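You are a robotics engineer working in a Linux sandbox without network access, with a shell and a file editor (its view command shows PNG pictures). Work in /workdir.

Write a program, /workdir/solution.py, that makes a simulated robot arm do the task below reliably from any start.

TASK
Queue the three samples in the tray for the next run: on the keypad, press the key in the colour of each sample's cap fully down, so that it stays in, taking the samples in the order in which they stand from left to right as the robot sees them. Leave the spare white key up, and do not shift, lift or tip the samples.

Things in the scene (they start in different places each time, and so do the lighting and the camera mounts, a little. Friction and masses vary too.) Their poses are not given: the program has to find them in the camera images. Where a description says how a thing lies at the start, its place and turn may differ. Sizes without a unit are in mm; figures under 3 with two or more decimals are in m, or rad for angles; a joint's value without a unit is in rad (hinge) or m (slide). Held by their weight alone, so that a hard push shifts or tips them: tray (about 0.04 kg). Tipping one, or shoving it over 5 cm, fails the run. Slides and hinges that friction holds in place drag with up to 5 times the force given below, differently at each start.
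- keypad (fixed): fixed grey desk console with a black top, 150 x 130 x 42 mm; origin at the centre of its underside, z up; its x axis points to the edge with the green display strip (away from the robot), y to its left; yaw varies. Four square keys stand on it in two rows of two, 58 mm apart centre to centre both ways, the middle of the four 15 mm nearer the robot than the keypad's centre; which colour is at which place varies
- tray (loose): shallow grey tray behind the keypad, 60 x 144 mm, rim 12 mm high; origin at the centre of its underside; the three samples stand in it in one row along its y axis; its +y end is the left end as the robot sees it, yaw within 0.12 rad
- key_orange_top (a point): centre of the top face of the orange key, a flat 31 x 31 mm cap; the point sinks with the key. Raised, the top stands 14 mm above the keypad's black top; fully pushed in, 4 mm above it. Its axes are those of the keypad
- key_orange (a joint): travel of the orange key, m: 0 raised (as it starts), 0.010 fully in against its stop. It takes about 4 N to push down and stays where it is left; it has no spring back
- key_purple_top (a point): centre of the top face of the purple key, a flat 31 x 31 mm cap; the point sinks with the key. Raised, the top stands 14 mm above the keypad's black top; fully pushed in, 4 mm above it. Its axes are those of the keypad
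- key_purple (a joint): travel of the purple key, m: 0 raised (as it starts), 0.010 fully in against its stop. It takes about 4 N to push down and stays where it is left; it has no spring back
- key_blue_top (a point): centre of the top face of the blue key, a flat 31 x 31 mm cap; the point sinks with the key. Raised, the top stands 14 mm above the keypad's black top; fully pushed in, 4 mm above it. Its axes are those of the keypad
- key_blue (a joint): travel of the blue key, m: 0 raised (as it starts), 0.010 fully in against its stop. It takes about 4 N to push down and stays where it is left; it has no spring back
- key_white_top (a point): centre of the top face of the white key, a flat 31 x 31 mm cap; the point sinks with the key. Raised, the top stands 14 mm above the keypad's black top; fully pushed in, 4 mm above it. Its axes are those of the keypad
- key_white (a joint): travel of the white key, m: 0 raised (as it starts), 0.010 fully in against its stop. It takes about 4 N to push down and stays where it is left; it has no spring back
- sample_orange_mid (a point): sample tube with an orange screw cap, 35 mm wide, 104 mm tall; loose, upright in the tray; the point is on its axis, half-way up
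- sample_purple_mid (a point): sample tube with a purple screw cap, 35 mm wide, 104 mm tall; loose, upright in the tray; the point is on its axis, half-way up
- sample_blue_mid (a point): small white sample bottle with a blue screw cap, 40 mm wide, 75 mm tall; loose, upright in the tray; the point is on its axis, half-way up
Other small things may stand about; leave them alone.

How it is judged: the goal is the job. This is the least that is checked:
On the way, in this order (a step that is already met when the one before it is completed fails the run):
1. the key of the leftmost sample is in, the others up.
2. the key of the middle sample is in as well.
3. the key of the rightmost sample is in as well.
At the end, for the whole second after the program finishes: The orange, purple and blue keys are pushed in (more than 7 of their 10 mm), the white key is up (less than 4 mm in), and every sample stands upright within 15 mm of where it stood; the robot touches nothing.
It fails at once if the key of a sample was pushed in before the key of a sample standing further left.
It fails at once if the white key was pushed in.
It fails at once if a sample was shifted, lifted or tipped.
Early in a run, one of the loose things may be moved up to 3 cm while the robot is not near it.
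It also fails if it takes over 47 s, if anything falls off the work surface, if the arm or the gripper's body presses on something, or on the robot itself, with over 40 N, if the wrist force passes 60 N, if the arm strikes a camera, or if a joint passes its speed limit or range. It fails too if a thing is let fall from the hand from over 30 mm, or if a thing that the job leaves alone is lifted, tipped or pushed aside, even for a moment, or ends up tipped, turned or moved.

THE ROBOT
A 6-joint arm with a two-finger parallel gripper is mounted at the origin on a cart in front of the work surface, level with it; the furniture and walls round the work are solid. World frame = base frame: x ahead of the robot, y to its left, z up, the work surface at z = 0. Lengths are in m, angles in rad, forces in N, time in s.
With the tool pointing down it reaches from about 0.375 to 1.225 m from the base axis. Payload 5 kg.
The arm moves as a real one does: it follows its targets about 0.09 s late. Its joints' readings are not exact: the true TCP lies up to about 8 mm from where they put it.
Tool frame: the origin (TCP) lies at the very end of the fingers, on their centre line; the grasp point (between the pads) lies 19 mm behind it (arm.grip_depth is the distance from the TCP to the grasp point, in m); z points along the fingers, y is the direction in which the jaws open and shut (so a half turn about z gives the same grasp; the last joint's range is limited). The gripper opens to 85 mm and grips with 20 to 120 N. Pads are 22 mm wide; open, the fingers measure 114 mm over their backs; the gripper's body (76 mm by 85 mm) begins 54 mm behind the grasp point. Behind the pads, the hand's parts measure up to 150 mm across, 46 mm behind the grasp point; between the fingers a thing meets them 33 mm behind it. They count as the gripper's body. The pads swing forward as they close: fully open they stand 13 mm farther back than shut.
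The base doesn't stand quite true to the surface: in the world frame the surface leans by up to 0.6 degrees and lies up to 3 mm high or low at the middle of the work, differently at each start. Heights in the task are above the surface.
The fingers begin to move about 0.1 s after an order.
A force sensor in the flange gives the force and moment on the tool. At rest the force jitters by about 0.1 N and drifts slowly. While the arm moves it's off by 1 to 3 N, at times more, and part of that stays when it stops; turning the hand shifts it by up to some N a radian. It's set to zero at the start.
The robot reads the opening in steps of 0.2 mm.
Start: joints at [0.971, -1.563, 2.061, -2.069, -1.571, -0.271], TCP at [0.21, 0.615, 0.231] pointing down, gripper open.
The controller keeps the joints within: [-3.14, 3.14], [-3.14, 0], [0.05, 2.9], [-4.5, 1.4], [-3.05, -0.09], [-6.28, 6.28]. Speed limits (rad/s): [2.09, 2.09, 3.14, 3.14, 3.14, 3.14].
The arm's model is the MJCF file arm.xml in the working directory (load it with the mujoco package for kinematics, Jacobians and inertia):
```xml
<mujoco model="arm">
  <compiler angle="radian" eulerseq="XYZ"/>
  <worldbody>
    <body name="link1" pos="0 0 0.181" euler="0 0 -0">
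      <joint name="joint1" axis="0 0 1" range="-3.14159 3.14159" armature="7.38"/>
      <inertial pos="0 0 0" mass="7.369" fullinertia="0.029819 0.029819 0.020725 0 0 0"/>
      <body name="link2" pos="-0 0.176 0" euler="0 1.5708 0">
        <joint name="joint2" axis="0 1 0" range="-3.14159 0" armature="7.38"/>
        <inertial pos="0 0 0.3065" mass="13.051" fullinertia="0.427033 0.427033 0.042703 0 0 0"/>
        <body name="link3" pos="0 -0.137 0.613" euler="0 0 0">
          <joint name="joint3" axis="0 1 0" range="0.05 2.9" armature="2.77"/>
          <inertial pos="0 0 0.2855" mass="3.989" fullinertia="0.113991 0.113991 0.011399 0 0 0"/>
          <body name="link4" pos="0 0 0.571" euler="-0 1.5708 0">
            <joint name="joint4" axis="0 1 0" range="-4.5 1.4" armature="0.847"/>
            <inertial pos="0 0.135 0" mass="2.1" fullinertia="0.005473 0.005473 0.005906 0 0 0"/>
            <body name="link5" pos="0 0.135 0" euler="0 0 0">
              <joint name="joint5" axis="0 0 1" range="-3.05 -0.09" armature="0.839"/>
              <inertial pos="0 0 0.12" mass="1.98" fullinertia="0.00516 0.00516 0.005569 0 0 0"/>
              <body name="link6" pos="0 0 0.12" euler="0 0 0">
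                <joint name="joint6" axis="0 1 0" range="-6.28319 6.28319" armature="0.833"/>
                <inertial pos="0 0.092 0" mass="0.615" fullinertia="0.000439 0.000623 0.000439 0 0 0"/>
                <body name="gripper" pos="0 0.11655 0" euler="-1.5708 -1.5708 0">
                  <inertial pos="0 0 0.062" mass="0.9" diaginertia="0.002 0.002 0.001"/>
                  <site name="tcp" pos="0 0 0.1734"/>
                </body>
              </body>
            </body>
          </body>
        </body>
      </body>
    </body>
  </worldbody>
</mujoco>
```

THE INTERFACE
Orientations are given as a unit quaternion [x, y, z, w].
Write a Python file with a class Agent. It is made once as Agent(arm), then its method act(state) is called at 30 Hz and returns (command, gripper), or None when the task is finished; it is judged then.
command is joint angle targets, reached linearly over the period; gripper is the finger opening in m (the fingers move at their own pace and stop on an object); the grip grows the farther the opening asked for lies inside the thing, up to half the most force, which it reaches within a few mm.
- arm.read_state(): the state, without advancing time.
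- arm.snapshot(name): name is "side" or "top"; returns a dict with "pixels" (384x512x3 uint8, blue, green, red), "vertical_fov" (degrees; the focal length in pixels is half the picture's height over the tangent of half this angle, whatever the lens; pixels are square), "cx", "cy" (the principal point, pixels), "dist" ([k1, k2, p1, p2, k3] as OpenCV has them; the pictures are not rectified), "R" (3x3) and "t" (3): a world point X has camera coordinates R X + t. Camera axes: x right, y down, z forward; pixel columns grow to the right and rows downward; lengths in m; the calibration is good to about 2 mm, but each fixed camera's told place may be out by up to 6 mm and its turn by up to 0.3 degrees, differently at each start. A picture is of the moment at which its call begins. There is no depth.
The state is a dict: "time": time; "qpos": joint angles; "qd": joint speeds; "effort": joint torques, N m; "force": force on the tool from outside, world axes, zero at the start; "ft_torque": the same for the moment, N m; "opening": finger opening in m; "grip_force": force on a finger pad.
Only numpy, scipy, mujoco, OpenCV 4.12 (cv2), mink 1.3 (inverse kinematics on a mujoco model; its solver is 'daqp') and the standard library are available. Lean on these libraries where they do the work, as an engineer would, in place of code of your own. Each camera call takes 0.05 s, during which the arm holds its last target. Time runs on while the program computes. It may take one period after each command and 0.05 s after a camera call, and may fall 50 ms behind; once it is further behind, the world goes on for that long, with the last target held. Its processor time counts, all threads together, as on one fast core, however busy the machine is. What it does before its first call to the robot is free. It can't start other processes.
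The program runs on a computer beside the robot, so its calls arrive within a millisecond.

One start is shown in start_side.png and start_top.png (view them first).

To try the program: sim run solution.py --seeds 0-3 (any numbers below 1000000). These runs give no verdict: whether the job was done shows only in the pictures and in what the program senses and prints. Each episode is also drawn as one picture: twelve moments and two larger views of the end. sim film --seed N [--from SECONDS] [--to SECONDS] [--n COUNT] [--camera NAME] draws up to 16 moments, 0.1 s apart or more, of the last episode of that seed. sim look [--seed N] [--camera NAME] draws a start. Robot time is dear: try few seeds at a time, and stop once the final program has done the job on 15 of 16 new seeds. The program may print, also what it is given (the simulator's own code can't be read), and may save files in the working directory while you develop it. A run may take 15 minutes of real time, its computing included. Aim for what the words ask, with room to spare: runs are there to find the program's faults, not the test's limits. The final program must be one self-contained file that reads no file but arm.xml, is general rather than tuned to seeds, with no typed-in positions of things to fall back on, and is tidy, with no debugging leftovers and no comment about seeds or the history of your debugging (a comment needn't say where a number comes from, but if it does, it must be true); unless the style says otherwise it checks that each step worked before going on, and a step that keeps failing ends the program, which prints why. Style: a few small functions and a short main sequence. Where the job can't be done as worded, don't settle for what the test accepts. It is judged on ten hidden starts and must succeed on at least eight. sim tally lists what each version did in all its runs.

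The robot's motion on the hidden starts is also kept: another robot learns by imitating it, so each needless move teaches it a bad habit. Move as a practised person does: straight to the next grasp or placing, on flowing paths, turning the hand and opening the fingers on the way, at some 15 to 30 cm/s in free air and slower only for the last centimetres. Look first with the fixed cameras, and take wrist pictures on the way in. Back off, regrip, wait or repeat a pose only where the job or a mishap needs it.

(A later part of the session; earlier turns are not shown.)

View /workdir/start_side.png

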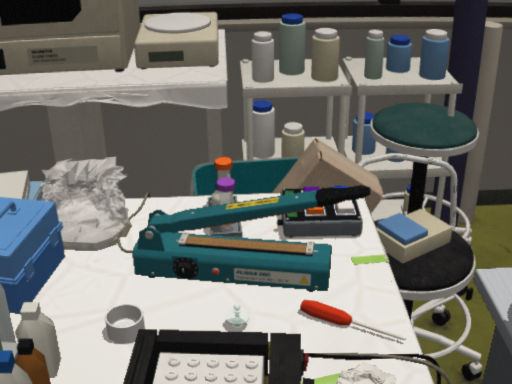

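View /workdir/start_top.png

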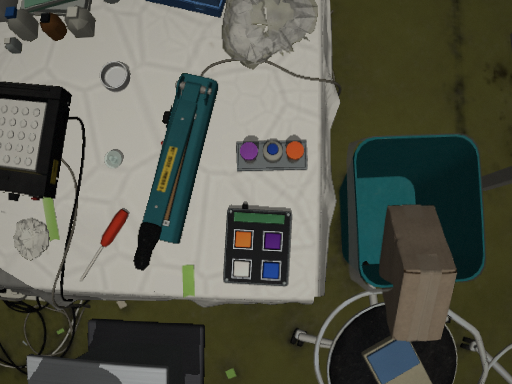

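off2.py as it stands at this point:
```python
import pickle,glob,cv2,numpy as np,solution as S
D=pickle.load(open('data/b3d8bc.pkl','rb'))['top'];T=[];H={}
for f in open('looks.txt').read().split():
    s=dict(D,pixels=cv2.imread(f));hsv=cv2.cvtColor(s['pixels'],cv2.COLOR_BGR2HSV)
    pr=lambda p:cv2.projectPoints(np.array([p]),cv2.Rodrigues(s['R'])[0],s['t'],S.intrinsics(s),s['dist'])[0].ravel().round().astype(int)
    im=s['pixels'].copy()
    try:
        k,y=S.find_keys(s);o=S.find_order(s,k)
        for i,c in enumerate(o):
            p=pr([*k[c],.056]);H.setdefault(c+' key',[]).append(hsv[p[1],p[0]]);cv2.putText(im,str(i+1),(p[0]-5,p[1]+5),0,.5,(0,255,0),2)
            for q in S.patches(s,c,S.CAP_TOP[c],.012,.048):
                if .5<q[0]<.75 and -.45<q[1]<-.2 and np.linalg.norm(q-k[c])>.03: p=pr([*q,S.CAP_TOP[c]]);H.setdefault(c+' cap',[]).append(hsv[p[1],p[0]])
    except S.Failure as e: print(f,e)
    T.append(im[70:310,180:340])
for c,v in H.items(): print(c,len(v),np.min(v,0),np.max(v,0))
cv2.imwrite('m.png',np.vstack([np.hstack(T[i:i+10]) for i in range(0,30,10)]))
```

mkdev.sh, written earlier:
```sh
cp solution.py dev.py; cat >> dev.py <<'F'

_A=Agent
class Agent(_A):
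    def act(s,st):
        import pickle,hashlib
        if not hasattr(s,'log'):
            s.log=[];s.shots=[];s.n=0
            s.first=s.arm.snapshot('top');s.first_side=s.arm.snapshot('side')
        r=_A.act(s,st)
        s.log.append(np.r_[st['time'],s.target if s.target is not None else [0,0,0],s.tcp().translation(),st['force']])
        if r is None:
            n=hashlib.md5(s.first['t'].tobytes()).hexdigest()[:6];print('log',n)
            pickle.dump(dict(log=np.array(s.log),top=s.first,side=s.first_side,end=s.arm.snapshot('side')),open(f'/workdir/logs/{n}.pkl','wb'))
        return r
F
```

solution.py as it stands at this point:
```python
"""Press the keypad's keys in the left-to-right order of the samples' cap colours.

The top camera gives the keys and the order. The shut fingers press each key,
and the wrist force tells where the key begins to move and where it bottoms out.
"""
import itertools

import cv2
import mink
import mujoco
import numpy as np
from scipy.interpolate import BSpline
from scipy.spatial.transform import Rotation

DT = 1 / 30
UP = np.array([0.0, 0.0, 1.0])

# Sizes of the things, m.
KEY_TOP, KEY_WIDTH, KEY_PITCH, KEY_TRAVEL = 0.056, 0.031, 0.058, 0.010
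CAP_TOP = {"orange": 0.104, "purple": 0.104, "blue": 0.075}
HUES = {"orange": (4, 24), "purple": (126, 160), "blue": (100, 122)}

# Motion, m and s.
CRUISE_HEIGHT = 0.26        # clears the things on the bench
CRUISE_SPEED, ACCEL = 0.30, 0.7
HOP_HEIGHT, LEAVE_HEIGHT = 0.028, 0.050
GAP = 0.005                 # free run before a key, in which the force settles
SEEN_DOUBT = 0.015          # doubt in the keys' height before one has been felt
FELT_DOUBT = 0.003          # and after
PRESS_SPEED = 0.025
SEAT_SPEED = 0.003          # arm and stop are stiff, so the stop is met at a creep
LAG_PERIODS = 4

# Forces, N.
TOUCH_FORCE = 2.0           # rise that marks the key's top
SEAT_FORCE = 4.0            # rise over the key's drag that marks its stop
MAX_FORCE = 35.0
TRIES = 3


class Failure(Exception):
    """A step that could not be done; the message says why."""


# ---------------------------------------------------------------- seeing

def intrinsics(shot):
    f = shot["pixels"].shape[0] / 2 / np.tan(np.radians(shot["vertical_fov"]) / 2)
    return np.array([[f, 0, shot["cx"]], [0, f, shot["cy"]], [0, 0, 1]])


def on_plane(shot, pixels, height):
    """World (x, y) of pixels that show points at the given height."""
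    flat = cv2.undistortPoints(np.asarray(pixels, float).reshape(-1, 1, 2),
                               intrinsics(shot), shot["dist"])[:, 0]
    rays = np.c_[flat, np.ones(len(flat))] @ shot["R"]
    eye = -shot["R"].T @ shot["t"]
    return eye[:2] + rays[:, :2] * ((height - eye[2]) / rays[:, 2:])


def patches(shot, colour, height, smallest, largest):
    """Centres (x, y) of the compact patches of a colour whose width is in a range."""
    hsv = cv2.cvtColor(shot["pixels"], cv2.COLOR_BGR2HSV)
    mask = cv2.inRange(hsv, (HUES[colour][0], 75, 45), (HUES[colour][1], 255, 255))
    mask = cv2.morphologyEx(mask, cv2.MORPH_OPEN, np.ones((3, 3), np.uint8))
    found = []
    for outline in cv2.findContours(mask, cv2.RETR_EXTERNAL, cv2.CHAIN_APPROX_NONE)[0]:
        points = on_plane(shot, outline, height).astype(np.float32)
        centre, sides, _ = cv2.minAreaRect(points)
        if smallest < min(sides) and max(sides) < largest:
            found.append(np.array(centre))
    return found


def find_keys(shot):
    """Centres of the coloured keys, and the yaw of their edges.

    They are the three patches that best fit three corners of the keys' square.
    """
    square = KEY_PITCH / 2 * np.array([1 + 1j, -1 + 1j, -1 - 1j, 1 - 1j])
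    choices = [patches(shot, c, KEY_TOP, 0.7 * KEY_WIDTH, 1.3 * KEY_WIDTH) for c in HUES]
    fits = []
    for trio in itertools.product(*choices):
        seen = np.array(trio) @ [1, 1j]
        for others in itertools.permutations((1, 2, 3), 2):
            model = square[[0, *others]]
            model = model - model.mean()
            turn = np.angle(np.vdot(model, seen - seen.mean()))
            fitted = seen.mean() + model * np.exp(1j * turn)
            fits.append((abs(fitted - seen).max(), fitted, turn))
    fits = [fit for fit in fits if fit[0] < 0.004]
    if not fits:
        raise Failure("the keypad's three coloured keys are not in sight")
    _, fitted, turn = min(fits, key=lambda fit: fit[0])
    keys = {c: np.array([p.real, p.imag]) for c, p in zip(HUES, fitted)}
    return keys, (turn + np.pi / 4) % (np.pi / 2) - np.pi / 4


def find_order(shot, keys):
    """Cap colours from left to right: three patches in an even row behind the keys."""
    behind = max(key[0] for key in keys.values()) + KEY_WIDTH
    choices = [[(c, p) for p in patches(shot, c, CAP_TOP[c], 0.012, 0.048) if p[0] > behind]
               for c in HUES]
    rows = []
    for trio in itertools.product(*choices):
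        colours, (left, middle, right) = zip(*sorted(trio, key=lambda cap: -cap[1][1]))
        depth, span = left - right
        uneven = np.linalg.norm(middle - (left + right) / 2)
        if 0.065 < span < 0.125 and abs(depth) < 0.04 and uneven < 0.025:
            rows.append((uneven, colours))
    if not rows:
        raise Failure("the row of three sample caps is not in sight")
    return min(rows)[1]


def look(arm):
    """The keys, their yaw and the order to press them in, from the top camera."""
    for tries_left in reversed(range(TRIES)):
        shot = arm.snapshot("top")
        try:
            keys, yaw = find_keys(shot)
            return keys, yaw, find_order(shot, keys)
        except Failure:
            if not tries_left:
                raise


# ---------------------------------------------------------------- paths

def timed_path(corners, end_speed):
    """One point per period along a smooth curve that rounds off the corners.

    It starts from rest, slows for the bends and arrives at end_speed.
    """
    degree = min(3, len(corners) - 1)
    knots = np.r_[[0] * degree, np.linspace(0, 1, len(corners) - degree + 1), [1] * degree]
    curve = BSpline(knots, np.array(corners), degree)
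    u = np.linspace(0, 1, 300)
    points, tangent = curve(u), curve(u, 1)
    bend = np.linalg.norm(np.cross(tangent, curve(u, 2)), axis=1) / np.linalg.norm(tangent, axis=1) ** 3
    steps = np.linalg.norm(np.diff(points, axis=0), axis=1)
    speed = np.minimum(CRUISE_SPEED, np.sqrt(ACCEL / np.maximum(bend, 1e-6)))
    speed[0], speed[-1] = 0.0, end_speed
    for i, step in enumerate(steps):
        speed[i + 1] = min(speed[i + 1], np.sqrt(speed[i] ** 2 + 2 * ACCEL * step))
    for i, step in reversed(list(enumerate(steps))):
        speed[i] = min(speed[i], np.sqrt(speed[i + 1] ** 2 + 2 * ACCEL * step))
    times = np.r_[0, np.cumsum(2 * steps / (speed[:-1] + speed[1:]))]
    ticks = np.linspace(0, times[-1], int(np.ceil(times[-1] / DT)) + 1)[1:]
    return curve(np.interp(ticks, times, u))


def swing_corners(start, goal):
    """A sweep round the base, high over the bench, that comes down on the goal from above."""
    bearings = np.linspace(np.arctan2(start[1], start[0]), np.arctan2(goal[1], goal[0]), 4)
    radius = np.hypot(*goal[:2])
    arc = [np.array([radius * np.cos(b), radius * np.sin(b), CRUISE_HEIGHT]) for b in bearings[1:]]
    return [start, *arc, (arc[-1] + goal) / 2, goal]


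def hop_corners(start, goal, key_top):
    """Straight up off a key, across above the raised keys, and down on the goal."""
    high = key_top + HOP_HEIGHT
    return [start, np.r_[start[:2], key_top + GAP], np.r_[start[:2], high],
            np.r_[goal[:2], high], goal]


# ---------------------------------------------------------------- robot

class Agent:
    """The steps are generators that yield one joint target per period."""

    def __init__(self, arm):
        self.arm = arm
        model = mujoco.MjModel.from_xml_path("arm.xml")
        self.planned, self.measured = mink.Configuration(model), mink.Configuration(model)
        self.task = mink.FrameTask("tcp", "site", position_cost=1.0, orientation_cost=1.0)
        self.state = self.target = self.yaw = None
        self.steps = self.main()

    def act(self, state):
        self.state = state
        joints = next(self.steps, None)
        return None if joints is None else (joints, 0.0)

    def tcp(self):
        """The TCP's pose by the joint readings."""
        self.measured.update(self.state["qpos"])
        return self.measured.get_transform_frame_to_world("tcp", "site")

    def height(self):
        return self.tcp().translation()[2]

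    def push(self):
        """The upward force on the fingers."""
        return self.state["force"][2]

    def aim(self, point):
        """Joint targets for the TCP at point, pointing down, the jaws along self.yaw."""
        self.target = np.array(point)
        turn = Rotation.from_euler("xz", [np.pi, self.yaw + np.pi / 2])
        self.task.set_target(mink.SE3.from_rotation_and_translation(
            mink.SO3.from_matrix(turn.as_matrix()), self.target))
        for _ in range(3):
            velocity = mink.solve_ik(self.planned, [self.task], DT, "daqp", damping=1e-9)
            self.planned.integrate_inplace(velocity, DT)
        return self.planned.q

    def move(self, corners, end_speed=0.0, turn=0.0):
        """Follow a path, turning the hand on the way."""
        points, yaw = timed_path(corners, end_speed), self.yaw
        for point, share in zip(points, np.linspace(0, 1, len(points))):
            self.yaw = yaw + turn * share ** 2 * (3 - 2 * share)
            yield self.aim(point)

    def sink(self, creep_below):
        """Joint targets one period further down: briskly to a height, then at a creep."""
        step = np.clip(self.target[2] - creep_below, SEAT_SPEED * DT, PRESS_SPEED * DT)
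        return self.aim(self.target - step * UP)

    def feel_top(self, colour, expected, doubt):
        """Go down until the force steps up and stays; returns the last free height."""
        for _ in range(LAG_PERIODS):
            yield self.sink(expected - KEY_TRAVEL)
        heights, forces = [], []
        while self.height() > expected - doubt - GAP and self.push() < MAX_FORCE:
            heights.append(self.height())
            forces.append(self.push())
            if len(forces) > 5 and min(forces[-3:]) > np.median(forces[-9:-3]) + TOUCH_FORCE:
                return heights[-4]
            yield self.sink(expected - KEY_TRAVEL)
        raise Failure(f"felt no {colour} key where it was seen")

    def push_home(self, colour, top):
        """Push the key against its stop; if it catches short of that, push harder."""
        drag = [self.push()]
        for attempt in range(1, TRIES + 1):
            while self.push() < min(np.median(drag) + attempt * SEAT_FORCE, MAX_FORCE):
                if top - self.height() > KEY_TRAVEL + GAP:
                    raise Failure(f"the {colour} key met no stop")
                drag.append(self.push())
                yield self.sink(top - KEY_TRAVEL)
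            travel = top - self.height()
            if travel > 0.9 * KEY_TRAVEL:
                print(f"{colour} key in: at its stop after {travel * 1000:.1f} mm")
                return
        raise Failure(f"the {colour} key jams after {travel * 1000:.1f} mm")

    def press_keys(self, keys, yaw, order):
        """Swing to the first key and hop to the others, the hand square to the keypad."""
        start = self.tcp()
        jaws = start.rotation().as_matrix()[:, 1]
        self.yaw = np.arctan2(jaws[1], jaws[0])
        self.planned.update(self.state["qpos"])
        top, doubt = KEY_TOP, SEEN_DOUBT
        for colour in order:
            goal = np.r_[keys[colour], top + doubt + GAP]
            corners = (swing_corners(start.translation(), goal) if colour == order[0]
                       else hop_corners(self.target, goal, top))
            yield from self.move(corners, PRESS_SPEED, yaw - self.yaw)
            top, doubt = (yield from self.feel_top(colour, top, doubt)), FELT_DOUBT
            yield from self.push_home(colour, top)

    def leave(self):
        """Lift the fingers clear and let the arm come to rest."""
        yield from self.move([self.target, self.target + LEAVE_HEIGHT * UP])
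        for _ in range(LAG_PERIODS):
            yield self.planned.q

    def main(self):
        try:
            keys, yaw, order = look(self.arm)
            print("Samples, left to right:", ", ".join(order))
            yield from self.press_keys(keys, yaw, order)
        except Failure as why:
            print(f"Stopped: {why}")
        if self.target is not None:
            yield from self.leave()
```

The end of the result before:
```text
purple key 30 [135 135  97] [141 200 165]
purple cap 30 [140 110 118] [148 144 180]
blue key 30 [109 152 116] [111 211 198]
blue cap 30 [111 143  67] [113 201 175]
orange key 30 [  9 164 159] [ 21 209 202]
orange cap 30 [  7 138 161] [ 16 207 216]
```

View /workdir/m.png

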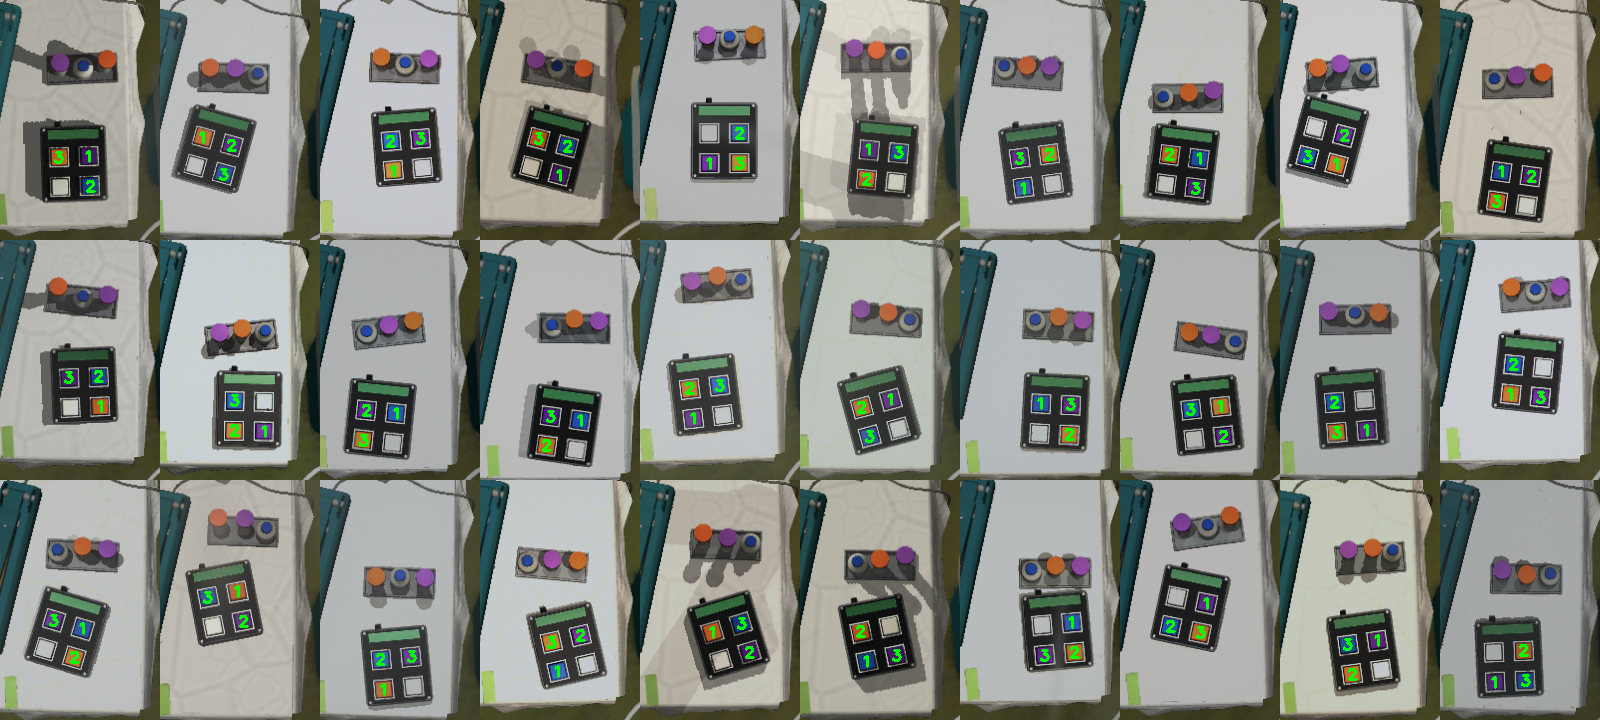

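```bash
cd /workdir; sed -i 's/"orange": (4, 24)/"orange": (3, 28)/; s/(HUES\[colour\]\[0\], 75, 45)/(HUES[colour][0], 75, 35)/' solution.py; cp m.png m0.png; python off2.py; cmp m.png m0.png; for s in 28 46 41 48; do sim run solution.py --seeds $s; done
```

```text
purple key 30 [135 135  97] [141 200 165]
purple cap 30 [140 110 118] [148 144 180]
blue key 30 [109 152 117] [111 211 198]
blue cap 30 [111 143  67] [113 201 175]
orange key 30 [  9 164 159] [ 21 208 202]
orange cap 30 [  7 138 161] [ 16 207 216]
m.png m0.png differ: byte 365073, line 1462
seed 28: ran (11.62 s)
  peaks (forces smoothed over 0.04 s; joint_speed as a share of its limit): {'wrist_N': 21.79, 'joint_speed': 0.3}
  printed:
    Samples, left to right: orange, purple, blue
    orange key in: at its stop after 10.4 mm
    purple key in: at its stop after 10.7 mm
    blue key in: at its stop after 10.6 mm
seed 28 drawn, picture: /workdir/pics/film_10_28.png
1 run
seed 46: ran (12.15 s)
  peaks (forces smoothed over 0.04 s; joint_speed as a share of its limit): {'wrist_N': 19.39, 'joint_speed': 0.26}
  printed:
    Samples, left to right: blue, orange, purple
    blue key in: at its stop after 11.0 mm
    orange key in: at its stop after 10.5 mm
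    purple key in: at its stop after 10.5 mm
seed 46 drawn, picture: /workdir/pics/film_11_46.png
1 run
seed 41: ran (11.88 s)
  peaks (forces smoothed over 0.04 s; joint_speed as a share of its limit): {'wrist_N': 19.4, 'joint_speed': 0.24}
  printed:
    Samples, left to right: orange, purple, blue
    orange key in: at its stop after 10.9 mm
    purple key in: at its stop after 10.4 mm
    blue key in: at its stop after 10.2 mm
seed 41 drawn, picture: /workdir/pics/film_12_41.png
1 run
seed 48: ran (11.95 s)
  peaks (forces smoothed over 0.04 s; joint_speed as a share of its limit): {'wrist_N': 21.09, 'joint_speed': 0.27}
  printed:
    Samples, left to right: purple, orange, blue
    purple key in: at its stop after 10.4 mm
    orange key in: at its stop after 10.4 mm
    blue key in: at its stop after 10.4 mm
seed 48 drawn, picture: /workdir/pics/film_13_48.png
1 run
```

View /workdir/pics/film_10_28.png

View /workdir/pics/film_11_46.png

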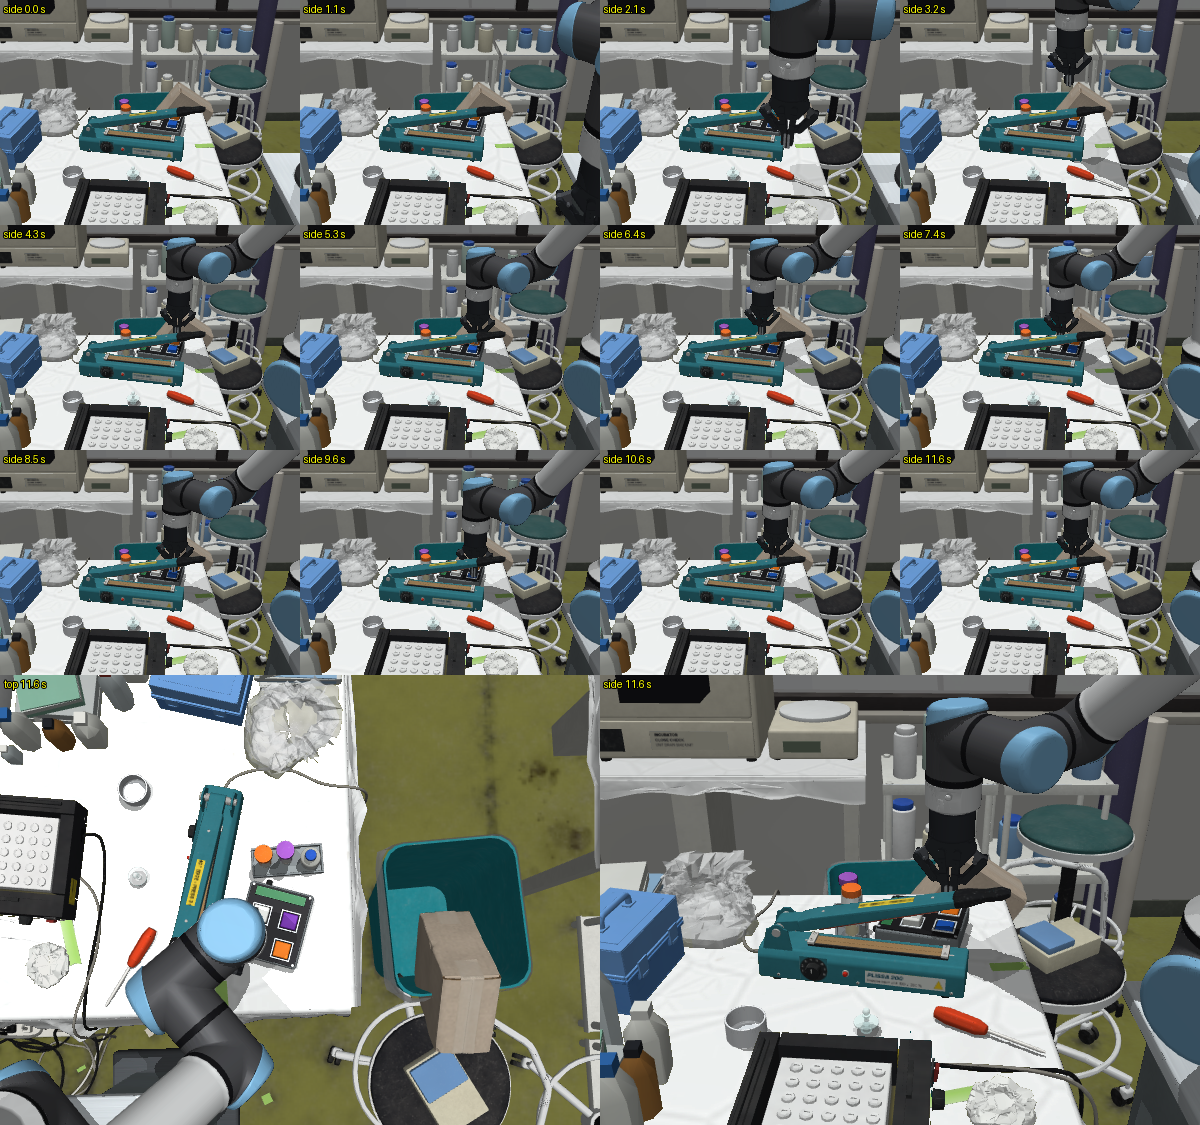

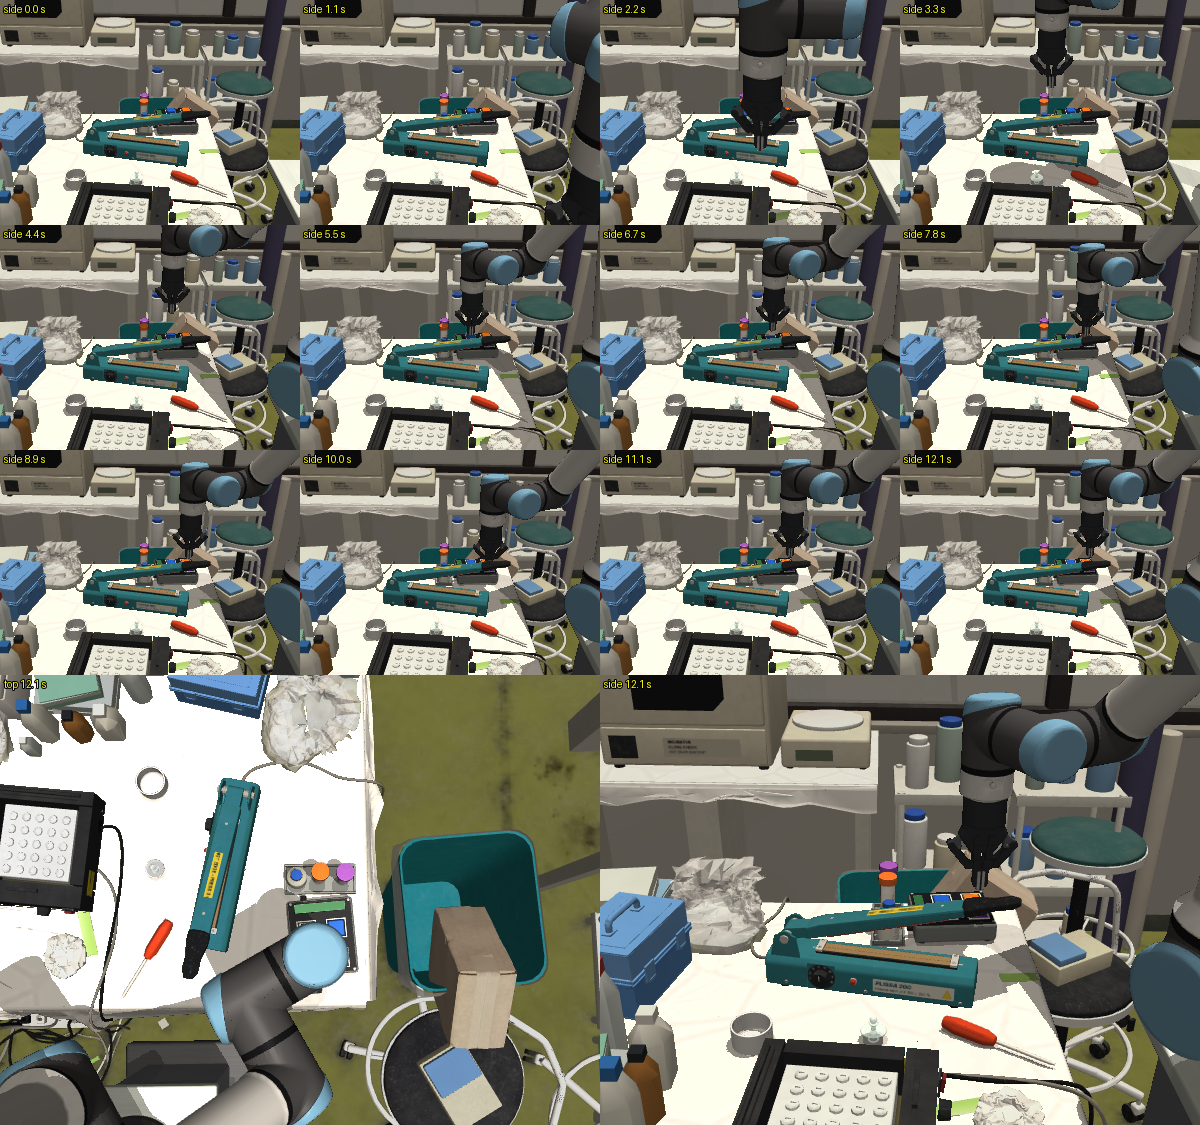

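```bash
cd /workdir; sim run solution.py --seeds 700-705 > r1.txt;  sim run solution.py --seeds 706-711 >> r1.txt; cat r1.txt | sed 's/peaks.*limit)//' | grep -v printed; python - <<'E'
import cv2,glob,numpy as np
T=[]
for s in [41,48]+list(range(700,712)):
    g=glob.glob(f'pics/film_*_{s}.png')
    if not g: print('no film',s);continue
    im=cv2.imread(g[0])
    a=cv2.resize(im[70:160,100:230],(390,270),interpolation=cv2.INTER_CUBIC);b=cv2.resize(im[675+140:675+320,800:1060],(390,270),interpolation=cv2.INTER_CUBIC)
    t=np.hstack([a,b,im[780:1050,210:400]]);cv2.putText(t,str(s),(5,20),0,.7,(0,255,255),2);T.append(t)
if len(T)%2:T.append(T[0]*0)
R=[np.hstack(T[i:i+2]) for i in range(0,len(T),2)]
cv2.imwrite('m.png',np.vstack(R[:4]));cv2.imwrite('m2.png',np.vstack(R[4:]))
E
```

View /workdir/m.png

View /workdir/m2.png

```text
seed 700: ran (11.62 s)
  : {'wrist_N': 23.06, 'joint_speed': 0.31}
    Samples, left to right: orange, purple, blue
    orange key in: at its stop after 10.2 mm
    purple key in: at its stop after 10.3 mm
    blue key in: at its stop after 10.7 mm
seed 701: ran (11.65 s)
  : {'wrist_N': 20.86, 'joint_speed': 0.29}
    Samples, left to right: orange, purple, blue
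    orange key in: at its stop after 10.7 mm
    purple key in: at its stop after 10.3 mm
    blue key in: at its stop after 10.5 mm
seed 702: ran (11.75 s)
  : {'wrist_N': 23.19, 'joint_speed': 0.32}
    Samples, left to right: orange, blue, purple
    orange key in: at its stop after 10.6 mm
    blue key in: at its stop after 10.8 mm
    purple key in: at its stop after 10.5 mm
seed 703: ran (11.72 s)
  : {'wrist_N': 23.32, 'joint_speed': 0.3}
    Samples, left to right: orange, blue, purple
    orange key in: at its stop after 10.2 mm
    blue key in: at its stop after 10.7 mm
    purple key in: at its stop after 11.0 mm
seed 704: ran (11.65 s)
  : {'wrist_N': 21.65, 'joint_speed': 0.3}
    Samples, left to right: blue, orange, purple
    blue key in: at its stop after 10.4 mm
    orange key in: at its stop after 10.3 mm
    purple key in: at its stop after 10.9 mm
seed 705: ran (12.05 s)
  : {'wrist_N': 21.17, 'joint_speed': 0.27}
    Samples, left to right: purple, orange, blue
    purple key in: at its stop after 10.8 mm
    orange key in: at its stop after 10.4 mm
    blue key in: at its stop after 10.9 mm
seed 700 drawn, picture: /workdir/pics/film_19_700.png
seed 701 drawn, picture: /workdir/pics/film_19_701.png
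seed 702 drawn, picture: /workdir/pics/film_19_702.png
seed 703 drawn, picture: /workdir/pics/film_19_703.png
seed 704 drawn, picture: /workdir/pics/film_19_704.png
seed 705 drawn, picture: /workdir/pics/film_19_705.png
6 run
seed 706: ran (12.02 s)
  : {'wrist_N': 20.64, 'joint_speed': 0.28}
    Samples, left to right: orange, blue, purple
    orange key in: at its stop after 10.9 mm
    blue key in: at its stop after 10.6 mm
    purple key in: at its stop after 10.6 mm
seed 707: ran (11.55 s)
  : {'wrist_N': 20.62, 'joint_speed': 0.31}
    Samples, left to right: blue, purple, orange
    blue key in: at its stop after 10.7 mm
    purple key in: at its stop after 10.4 mm
    orange key in: at its stop after 10.3 mm
seed 708: ran (11.52 s)
  : {'wrist_N': 22.62, 'joint_speed': 0.34}
    Samples, left to right: orange, blue, purple
    orange key in: at its stop after 10.5 mm
    blue key in: at its stop after 10.8 mm
    purple key in: at its stop after 10.7 mm
seed 709: ran (11.32 s)
  : {'wrist_N': 16.11, 'joint_speed': 0.32}
    Samples, left to right: orange, purple, blue
    orange key in: at its stop after 10.2 mm
    purple key in: at its stop after 10.6 mm
    blue key in: at its stop after 10.6 mm
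seed 710: ran (11.55 s)
  : {'wrist_N': 21.93, 'joint_speed': 0.29}
    Samples, left to right: purple, orange, blue
    purple key in: at its stop after 10.7 mm
    orange key in: at its stop after 10.3 mm
    blue key in: at its stop after 10.5 mm
seed 711: ran (12.18 s)
  : {'wrist_N': 23.12, 'joint_speed': 0.31}
    Samples, left to right: orange, purple, blue
    orange key in: at its stop after 10.9 mm
    purple key in: at its stop after 10.9 mm
    blue key in: at its stop after 10.9 mm
seed 706 drawn, picture: /workdir/pics/film_25_706.png
seed 707 drawn, picture: /workdir/pics/film_25_707.png
seed 708 drawn, picture: /workdir/pics/film_25_708.png
seed 709 drawn, picture: /workdir/pics/film_25_709.png
seed 710 drawn, picture: /workdir/pics/film_25_710.png
seed 711 drawn, picture: /workdir/pics/film_25_711.png
6 run
```

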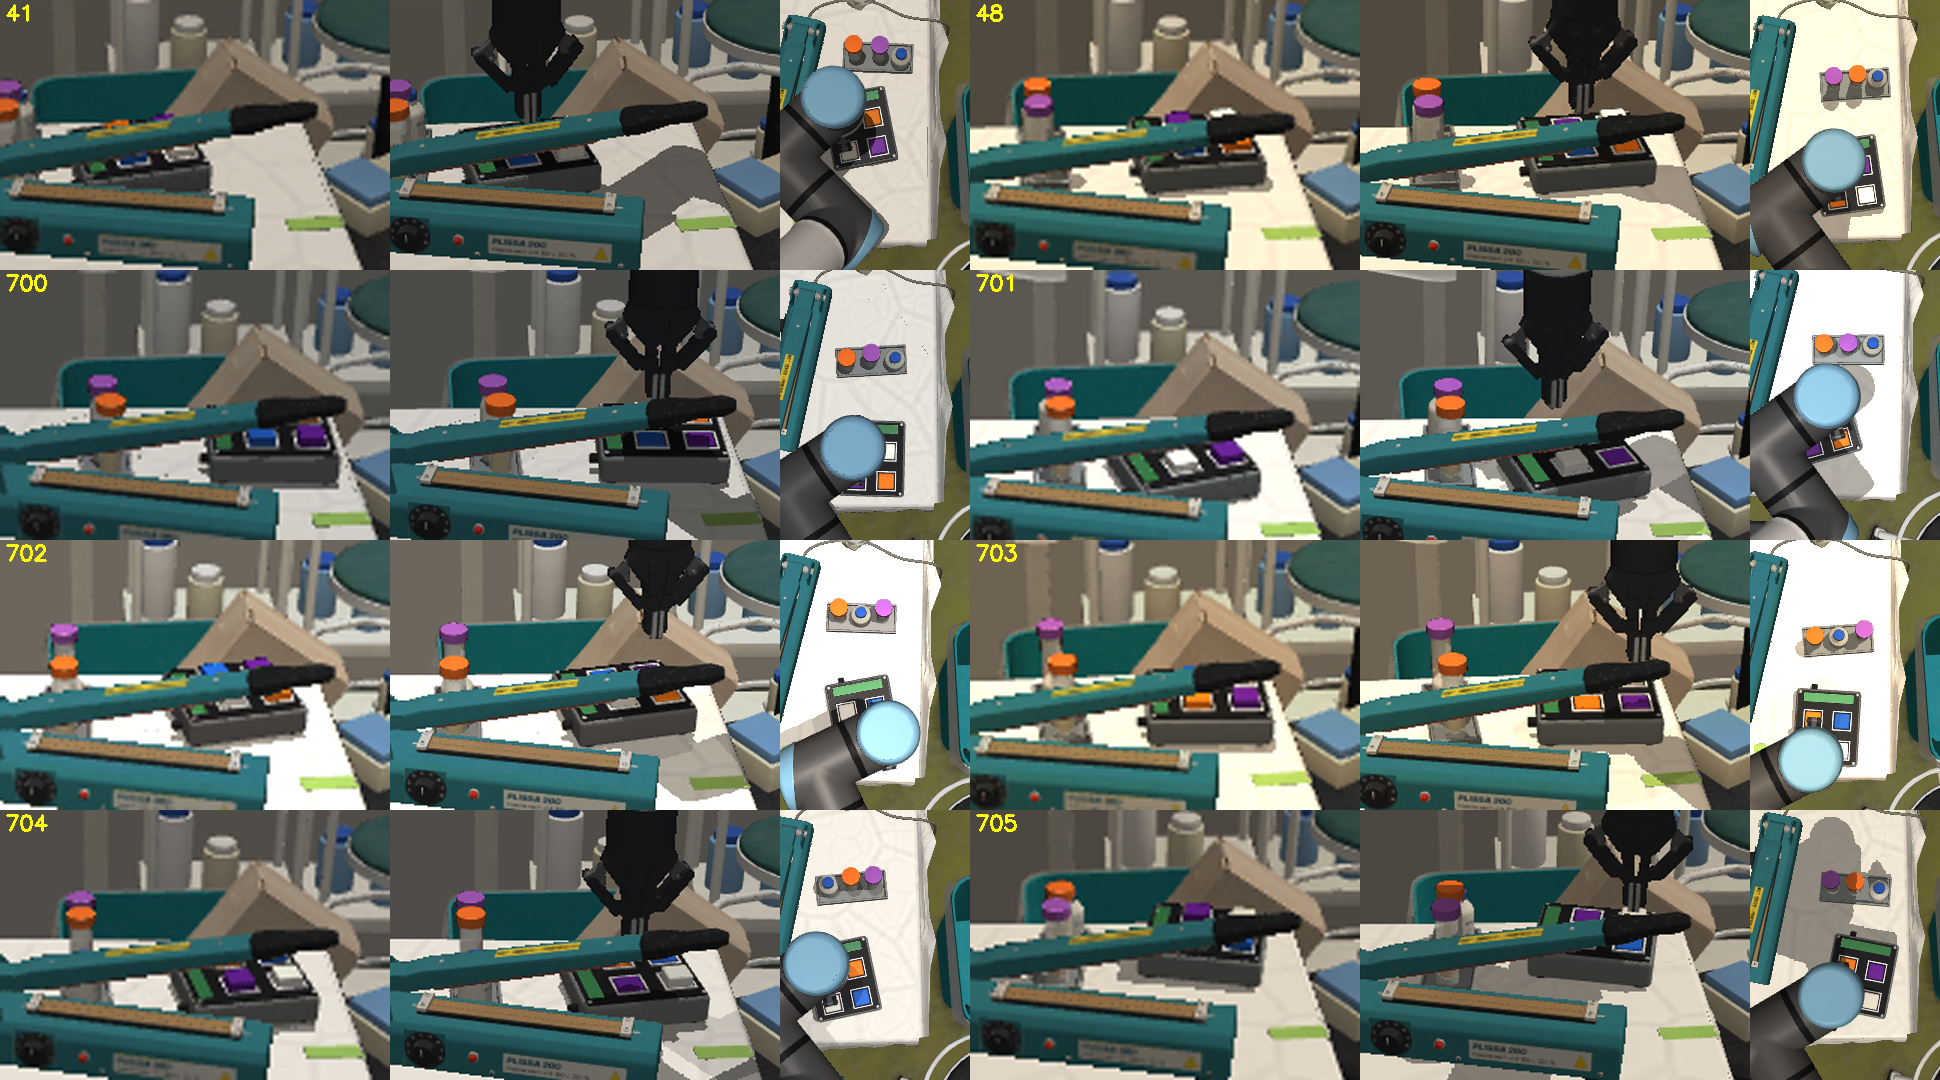

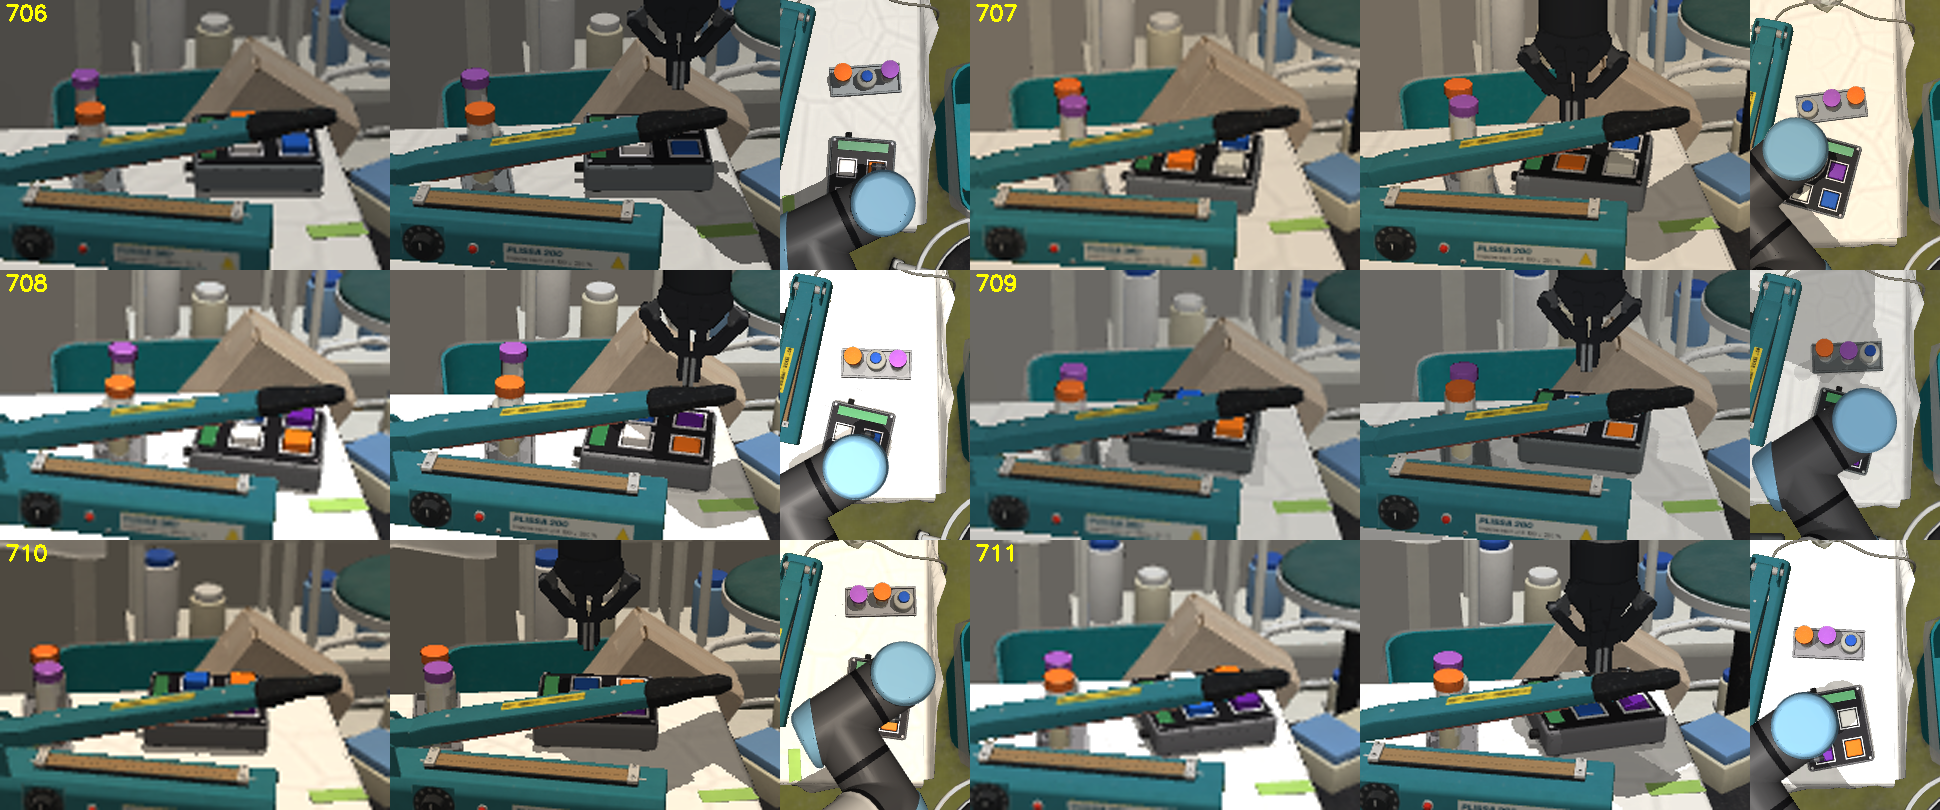

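```bash
cd /workdir; sim tally; rm -rf dev.py probe.py dump.py mkdev.sh off.py off2.py err.py plot.py tri.py m*.png log0.txt r1.txt looks.txt data logs __pycache__; cat solution.py
```

```text
version 1, dump.py: 4 runs, on seeds 0-3; peak wrist force 0 N, highest fall 0 mm, largest shift of a thing to be left alone 0 mm
version 2, probe.py: 1 runs, on seeds 0; peak wrist force 58 N, highest fall 0 mm, largest shift of a thing to be left alone 0 mm
version 3, dev.py: 4 runs, on seeds 1-4; peak wrist force 22 N, highest fall 0 mm, largest shift of a thing to be left alone 0 mm
version 4, solution.py as it stands: 16 runs, on seeds 28,41,46,48,700-711; peak wrist force 23 N, highest fall 0 mm, largest shift of a thing to be left alone 0 mm
"""Press the keypad's keys in the left-to-right order of the samples' cap colours.

The top camera gives the keys and the order. The shut fingers press each key,
and the wrist force tells where the key begins to move and where it bottoms out.
"""
import itertools

import cv2
import mink
import mujoco
import numpy as np
from scipy.interpolate import BSpline
from scipy.spatial.transform import Rotation

DT = 1 / 30
UP = np.array([0.0, 0.0, 1.0])

# Sizes of the things, m.
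KEY_TOP, KEY_WIDTH, KEY_PITCH, KEY_TRAVEL = 0.056, 0.031, 0.058, 0.010
CAP_TOP = {"orange": 0.104, "purple": 0.104, "blue": 0.075}
HUES = {"orange": (3, 28), "purple": (126, 160), "blue": (100, 122)}

# Motion, m and s.
CRUISE_HEIGHT = 0.26        # clears the things on the bench
CRUISE_SPEED, ACCEL = 0.30, 0.7
HOP_HEIGHT, LEAVE_HEIGHT = 0.028, 0.050
GAP = 0.005                 # free run before a key, in which the force settles
SEEN_DOUBT = 0.015          # doubt in the keys' height before one has been felt
FELT_DOUBT = 0.003          # and after
PRESS_SPEED = 0.025
SEAT_SPEED = 0.003          # arm and stop are stiff, so the stop is met at a creep
LAG_PERIODS = 4

# Forces, N.
TOUCH_FORCE = 2.0           # rise that marks the key's top
SEAT_FORCE = 4.0            # rise over the key's drag that marks its stop
MAX_FORCE = 35.0
TRIES = 3


class Failure(Exception):
    """A step that could not be done; the message says why."""


# ---------------------------------------------------------------- seeing

def intrinsics(shot):
    f = shot["pixels"].shape[0] / 2 / np.tan(np.radians(shot["vertical_fov"]) / 2)
    return np.array([[f, 0, shot["cx"]], [0, f, shot["cy"]], [0, 0, 1]])


def on_plane(shot, pixels, height):
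    """World (x, y) of pixels that show points at the given height."""
    flat = cv2.undistortPoints(np.asarray(pixels, float).reshape(-1, 1, 2),
                               intrinsics(shot), shot["dist"])[:, 0]
    rays = np.c_[flat, np.ones(len(flat))] @ shot["R"]
    eye = -shot["R"].T @ shot["t"]
    return eye[:2] + rays[:, :2] * ((height - eye[2]) / rays[:, 2:])


def patches(shot, colour, height, smallest, largest):
    """Centres (x, y) of the compact patches of a colour whose width is in a range."""
    hsv = cv2.cvtColor(shot["pixels"], cv2.COLOR_BGR2HSV)
    mask = cv2.inRange(hsv, (HUES[colour][0], 75, 35), (HUES[colour][1], 255, 255))
    mask = cv2.morphologyEx(mask, cv2.MORPH_OPEN, np.ones((3, 3), np.uint8))
    found = []
    for outline in cv2.findContours(mask, cv2.RETR_EXTERNAL, cv2.CHAIN_APPROX_NONE)[0]:
        points = on_plane(shot, outline, height).astype(np.float32)
        centre, sides, _ = cv2.minAreaRect(points)
        if smallest < min(sides) and max(sides) < largest:
            found.append(np.array(centre))
    return found


def find_keys(shot):
    """Centres of the coloured keys, and the yaw of their edges.

    They are the three patches that best fit three corners of the keys' square.
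    """
    square = KEY_PITCH / 2 * np.array([1 + 1j, -1 + 1j, -1 - 1j, 1 - 1j])
    choices = [patches(shot, c, KEY_TOP, 0.7 * KEY_WIDTH, 1.3 * KEY_WIDTH) for c in HUES]
    fits = []
    for trio in itertools.product(*choices):
        seen = np.array(trio) @ [1, 1j]
        for others in itertools.permutations((1, 2, 3), 2):
            model = square[[0, *others]]
            model = model - model.mean()
            turn = np.angle(np.vdot(model, seen - seen.mean()))
            fitted = seen.mean() + model * np.exp(1j * turn)
            fits.append((abs(fitted - seen).max(), fitted, turn))
    fits = [fit for fit in fits if fit[0] < 0.004]
    if not fits:
        raise Failure("the keypad's three coloured keys are not in sight")
    _, fitted, turn = min(fits, key=lambda fit: fit[0])
    keys = {c: np.array([p.real, p.imag]) for c, p in zip(HUES, fitted)}
    return keys, (turn + np.pi / 4) % (np.pi / 2) - np.pi / 4


def find_order(shot, keys):
    """Cap colours from left to right: three patches in an even row behind the keys."""
    behind = max(key[0] for key in keys.values()) + KEY_WIDTH
    choices = [[(c, p) for p in patches(shot, c, CAP_TOP[c], 0.012, 0.048) if p[0] > behind]
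               for c in HUES]
    rows = []
    for trio in itertools.product(*choices):
        colours, (left, middle, right) = zip(*sorted(trio, key=lambda cap: -cap[1][1]))
        depth, span = left - right
        uneven = np.linalg.norm(middle - (left + right) / 2)
        if 0.065 < span < 0.125 and abs(depth) < 0.04 and uneven < 0.025:
            rows.append((uneven, colours))
    if not rows:
        raise Failure("the row of three sample caps is not in sight")
    return min(rows)[1]


def look(arm):
    """The keys, their yaw and the order to press them in, from the top camera."""
    for tries_left in reversed(range(TRIES)):
        shot = arm.snapshot("top")
        try:
            keys, yaw = find_keys(shot)
            return keys, yaw, find_order(shot, keys)
        except Failure:
            if not tries_left:
                raise


# ---------------------------------------------------------------- paths

def timed_path(corners, end_speed):
    """One point per period along a smooth curve that rounds off the corners.

    It starts from rest, slows for the bends and arrives at end_speed.
    """
    degree = min(3, len(corners) - 1)
    knots = np.r_[[0] * degree, np.linspace(0, 1, len(corners) - degree + 1), [1] * degree]
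    curve = BSpline(knots, np.array(corners), degree)
    u = np.linspace(0, 1, 300)
    points, tangent = curve(u), curve(u, 1)
    bend = np.linalg.norm(np.cross(tangent, curve(u, 2)), axis=1) / np.linalg.norm(tangent, axis=1) ** 3
    steps = np.linalg.norm(np.diff(points, axis=0), axis=1)
    speed = np.minimum(CRUISE_SPEED, np.sqrt(ACCEL / np.maximum(bend, 1e-6)))
    speed[0], speed[-1] = 0.0, end_speed
    for i, step in enumerate(steps):
        speed[i + 1] = min(speed[i + 1], np.sqrt(speed[i] ** 2 + 2 * ACCEL * step))
    for i, step in reversed(list(enumerate(steps))):
        speed[i] = min(speed[i], np.sqrt(speed[i + 1] ** 2 + 2 * ACCEL * step))
    times = np.r_[0, np.cumsum(2 * steps / (speed[:-1] + speed[1:]))]
    ticks = np.linspace(0, times[-1], int(np.ceil(times[-1] / DT)) + 1)[1:]
    return curve(np.interp(ticks, times, u))


def swing_corners(start, goal):
    """A sweep round the base, high over the bench, that comes down on the goal from above."""
    bearings = np.linspace(np.arctan2(start[1], start[0]), np.arctan2(goal[1], goal[0]), 4)
    radius = np.hypot(*goal[:2])
    arc = [np.array([radius * np.cos(b), radius * np.sin(b), CRUISE_HEIGHT]) for b in bearings[1:]]
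    return [start, *arc, (arc[-1] + goal) / 2, goal]


def hop_corners(start, goal, key_top):
    """Straight up off a key, across above the raised keys, and down on the goal."""
    high = key_top + HOP_HEIGHT
    return [start, np.r_[start[:2], key_top + GAP], np.r_[start[:2], high],
            np.r_[goal[:2], high], goal]


# ---------------------------------------------------------------- robot

class Agent:
    """The steps are generators that yield one joint target per period."""

    def __init__(self, arm):
        self.arm = arm
        model = mujoco.MjModel.from_xml_path("arm.xml")
        self.planned, self.measured = mink.Configuration(model), mink.Configuration(model)
        self.task = mink.FrameTask("tcp", "site", position_cost=1.0, orientation_cost=1.0)
        self.state = self.target = self.yaw = None
        self.steps = self.main()

    def act(self, state):
        self.state = state
        joints = next(self.steps, None)
        return None if joints is None else (joints, 0.0)

    def tcp(self):
        """The TCP's pose by the joint readings."""
        self.measured.update(self.state["qpos"])
        return self.measured.get_transform_frame_to_world("tcp", "site")

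    def height(self):
        return self.tcp().translation()[2]

    def push(self):
        """The upward force on the fingers."""
        return self.state["force"][2]

    def aim(self, point):
        """Joint targets for the TCP at point, pointing down, the jaws along self.yaw."""
        self.target = np.array(point)
        turn = Rotation.from_euler("xz", [np.pi, self.yaw + np.pi / 2])
        self.task.set_target(mink.SE3.from_rotation_and_translation(
            mink.SO3.from_matrix(turn.as_matrix()), self.target))
        for _ in range(3):
            velocity = mink.solve_ik(self.planned, [self.task], DT, "daqp", damping=1e-9)
            self.planned.integrate_inplace(velocity, DT)
        return self.planned.q

    def move(self, corners, end_speed=0.0, turn=0.0):
        """Follow a path, turning the hand on the way."""
        points, yaw = timed_path(corners, end_speed), self.yaw
        for point, share in zip(points, np.linspace(0, 1, len(points))):
            self.yaw = yaw + turn * share ** 2 * (3 - 2 * share)
            yield self.aim(point)

    def sink(self, creep_below):
        """Joint targets one period further down: briskly to a height, then at a creep."""
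        step = np.clip(self.target[2] - creep_below, SEAT_SPEED * DT, PRESS_SPEED * DT)
        return self.aim(self.target - step * UP)

    def feel_top(self, colour, expected, doubt):
        """Go down until the force steps up and stays; returns the last free height."""
        for _ in range(LAG_PERIODS):
            yield self.sink(expected - KEY_TRAVEL)
        heights, forces = [], []
        while self.height() > expected - doubt - GAP and self.push() < MAX_FORCE:
            heights.append(self.height())
            forces.append(self.push())
            if len(forces) > 5 and min(forces[-3:]) > np.median(forces[-9:-3]) + TOUCH_FORCE:
                return heights[-4]
            yield self.sink(expected - KEY_TRAVEL)
        raise Failure(f"felt no {colour} key where it was seen")

    def push_home(self, colour, top):
        """Push the key against its stop; if it catches short of that, push harder."""
        drag = [self.push()]
        for attempt in range(1, TRIES + 1):
            while self.push() < min(np.median(drag) + attempt * SEAT_FORCE, MAX_FORCE):
                if top - self.height() > KEY_TRAVEL + GAP:
                    raise Failure(f"the {colour} key met no stop")
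                drag.append(self.push())
                yield self.sink(top - KEY_TRAVEL)
            travel = top - self.height()
            if travel > 0.9 * KEY_TRAVEL:
                print(f"{colour} key in: at its stop after {travel * 1000:.1f} mm")
                return
        raise Failure(f"the {colour} key jams after {travel * 1000:.1f} mm")

    def press_keys(self, keys, yaw, order):
        """Swing to the first key and hop to the others, the hand square to the keypad."""
        start = self.tcp()
        jaws = start.rotation().as_matrix()[:, 1]
        self.yaw = np.arctan2(jaws[1], jaws[0])
        self.planned.update(self.state["qpos"])
        top, doubt = KEY_TOP, SEEN_DOUBT
        for colour in order:
            goal = np.r_[keys[colour], top + doubt + GAP]
            corners = (swing_corners(start.translation(), goal) if colour == order[0]
                       else hop_corners(self.target, goal, top))
            yield from self.move(corners, PRESS_SPEED, yaw - self.yaw)
            top, doubt = (yield from self.feel_top(colour, top, doubt)), FELT_DOUBT
            yield from self.push_home(colour, top)

    def leave(self):
        """Lift the fingers clear and let the arm come to rest."""
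        yield from self.move([self.target, self.target + LEAVE_HEIGHT * UP])
        for _ in range(LAG_PERIODS):
            yield self.planned.q

    def main(self):
        try:
            keys, yaw, order = look(self.arm)
            print("Samples, left to right:", ", ".join(order))
            yield from self.press_keys(keys, yaw, order)
        except Failure as why:
            print(f"Stopped: {why}")
        if self.target is not None:
            yield from self.leave()
```

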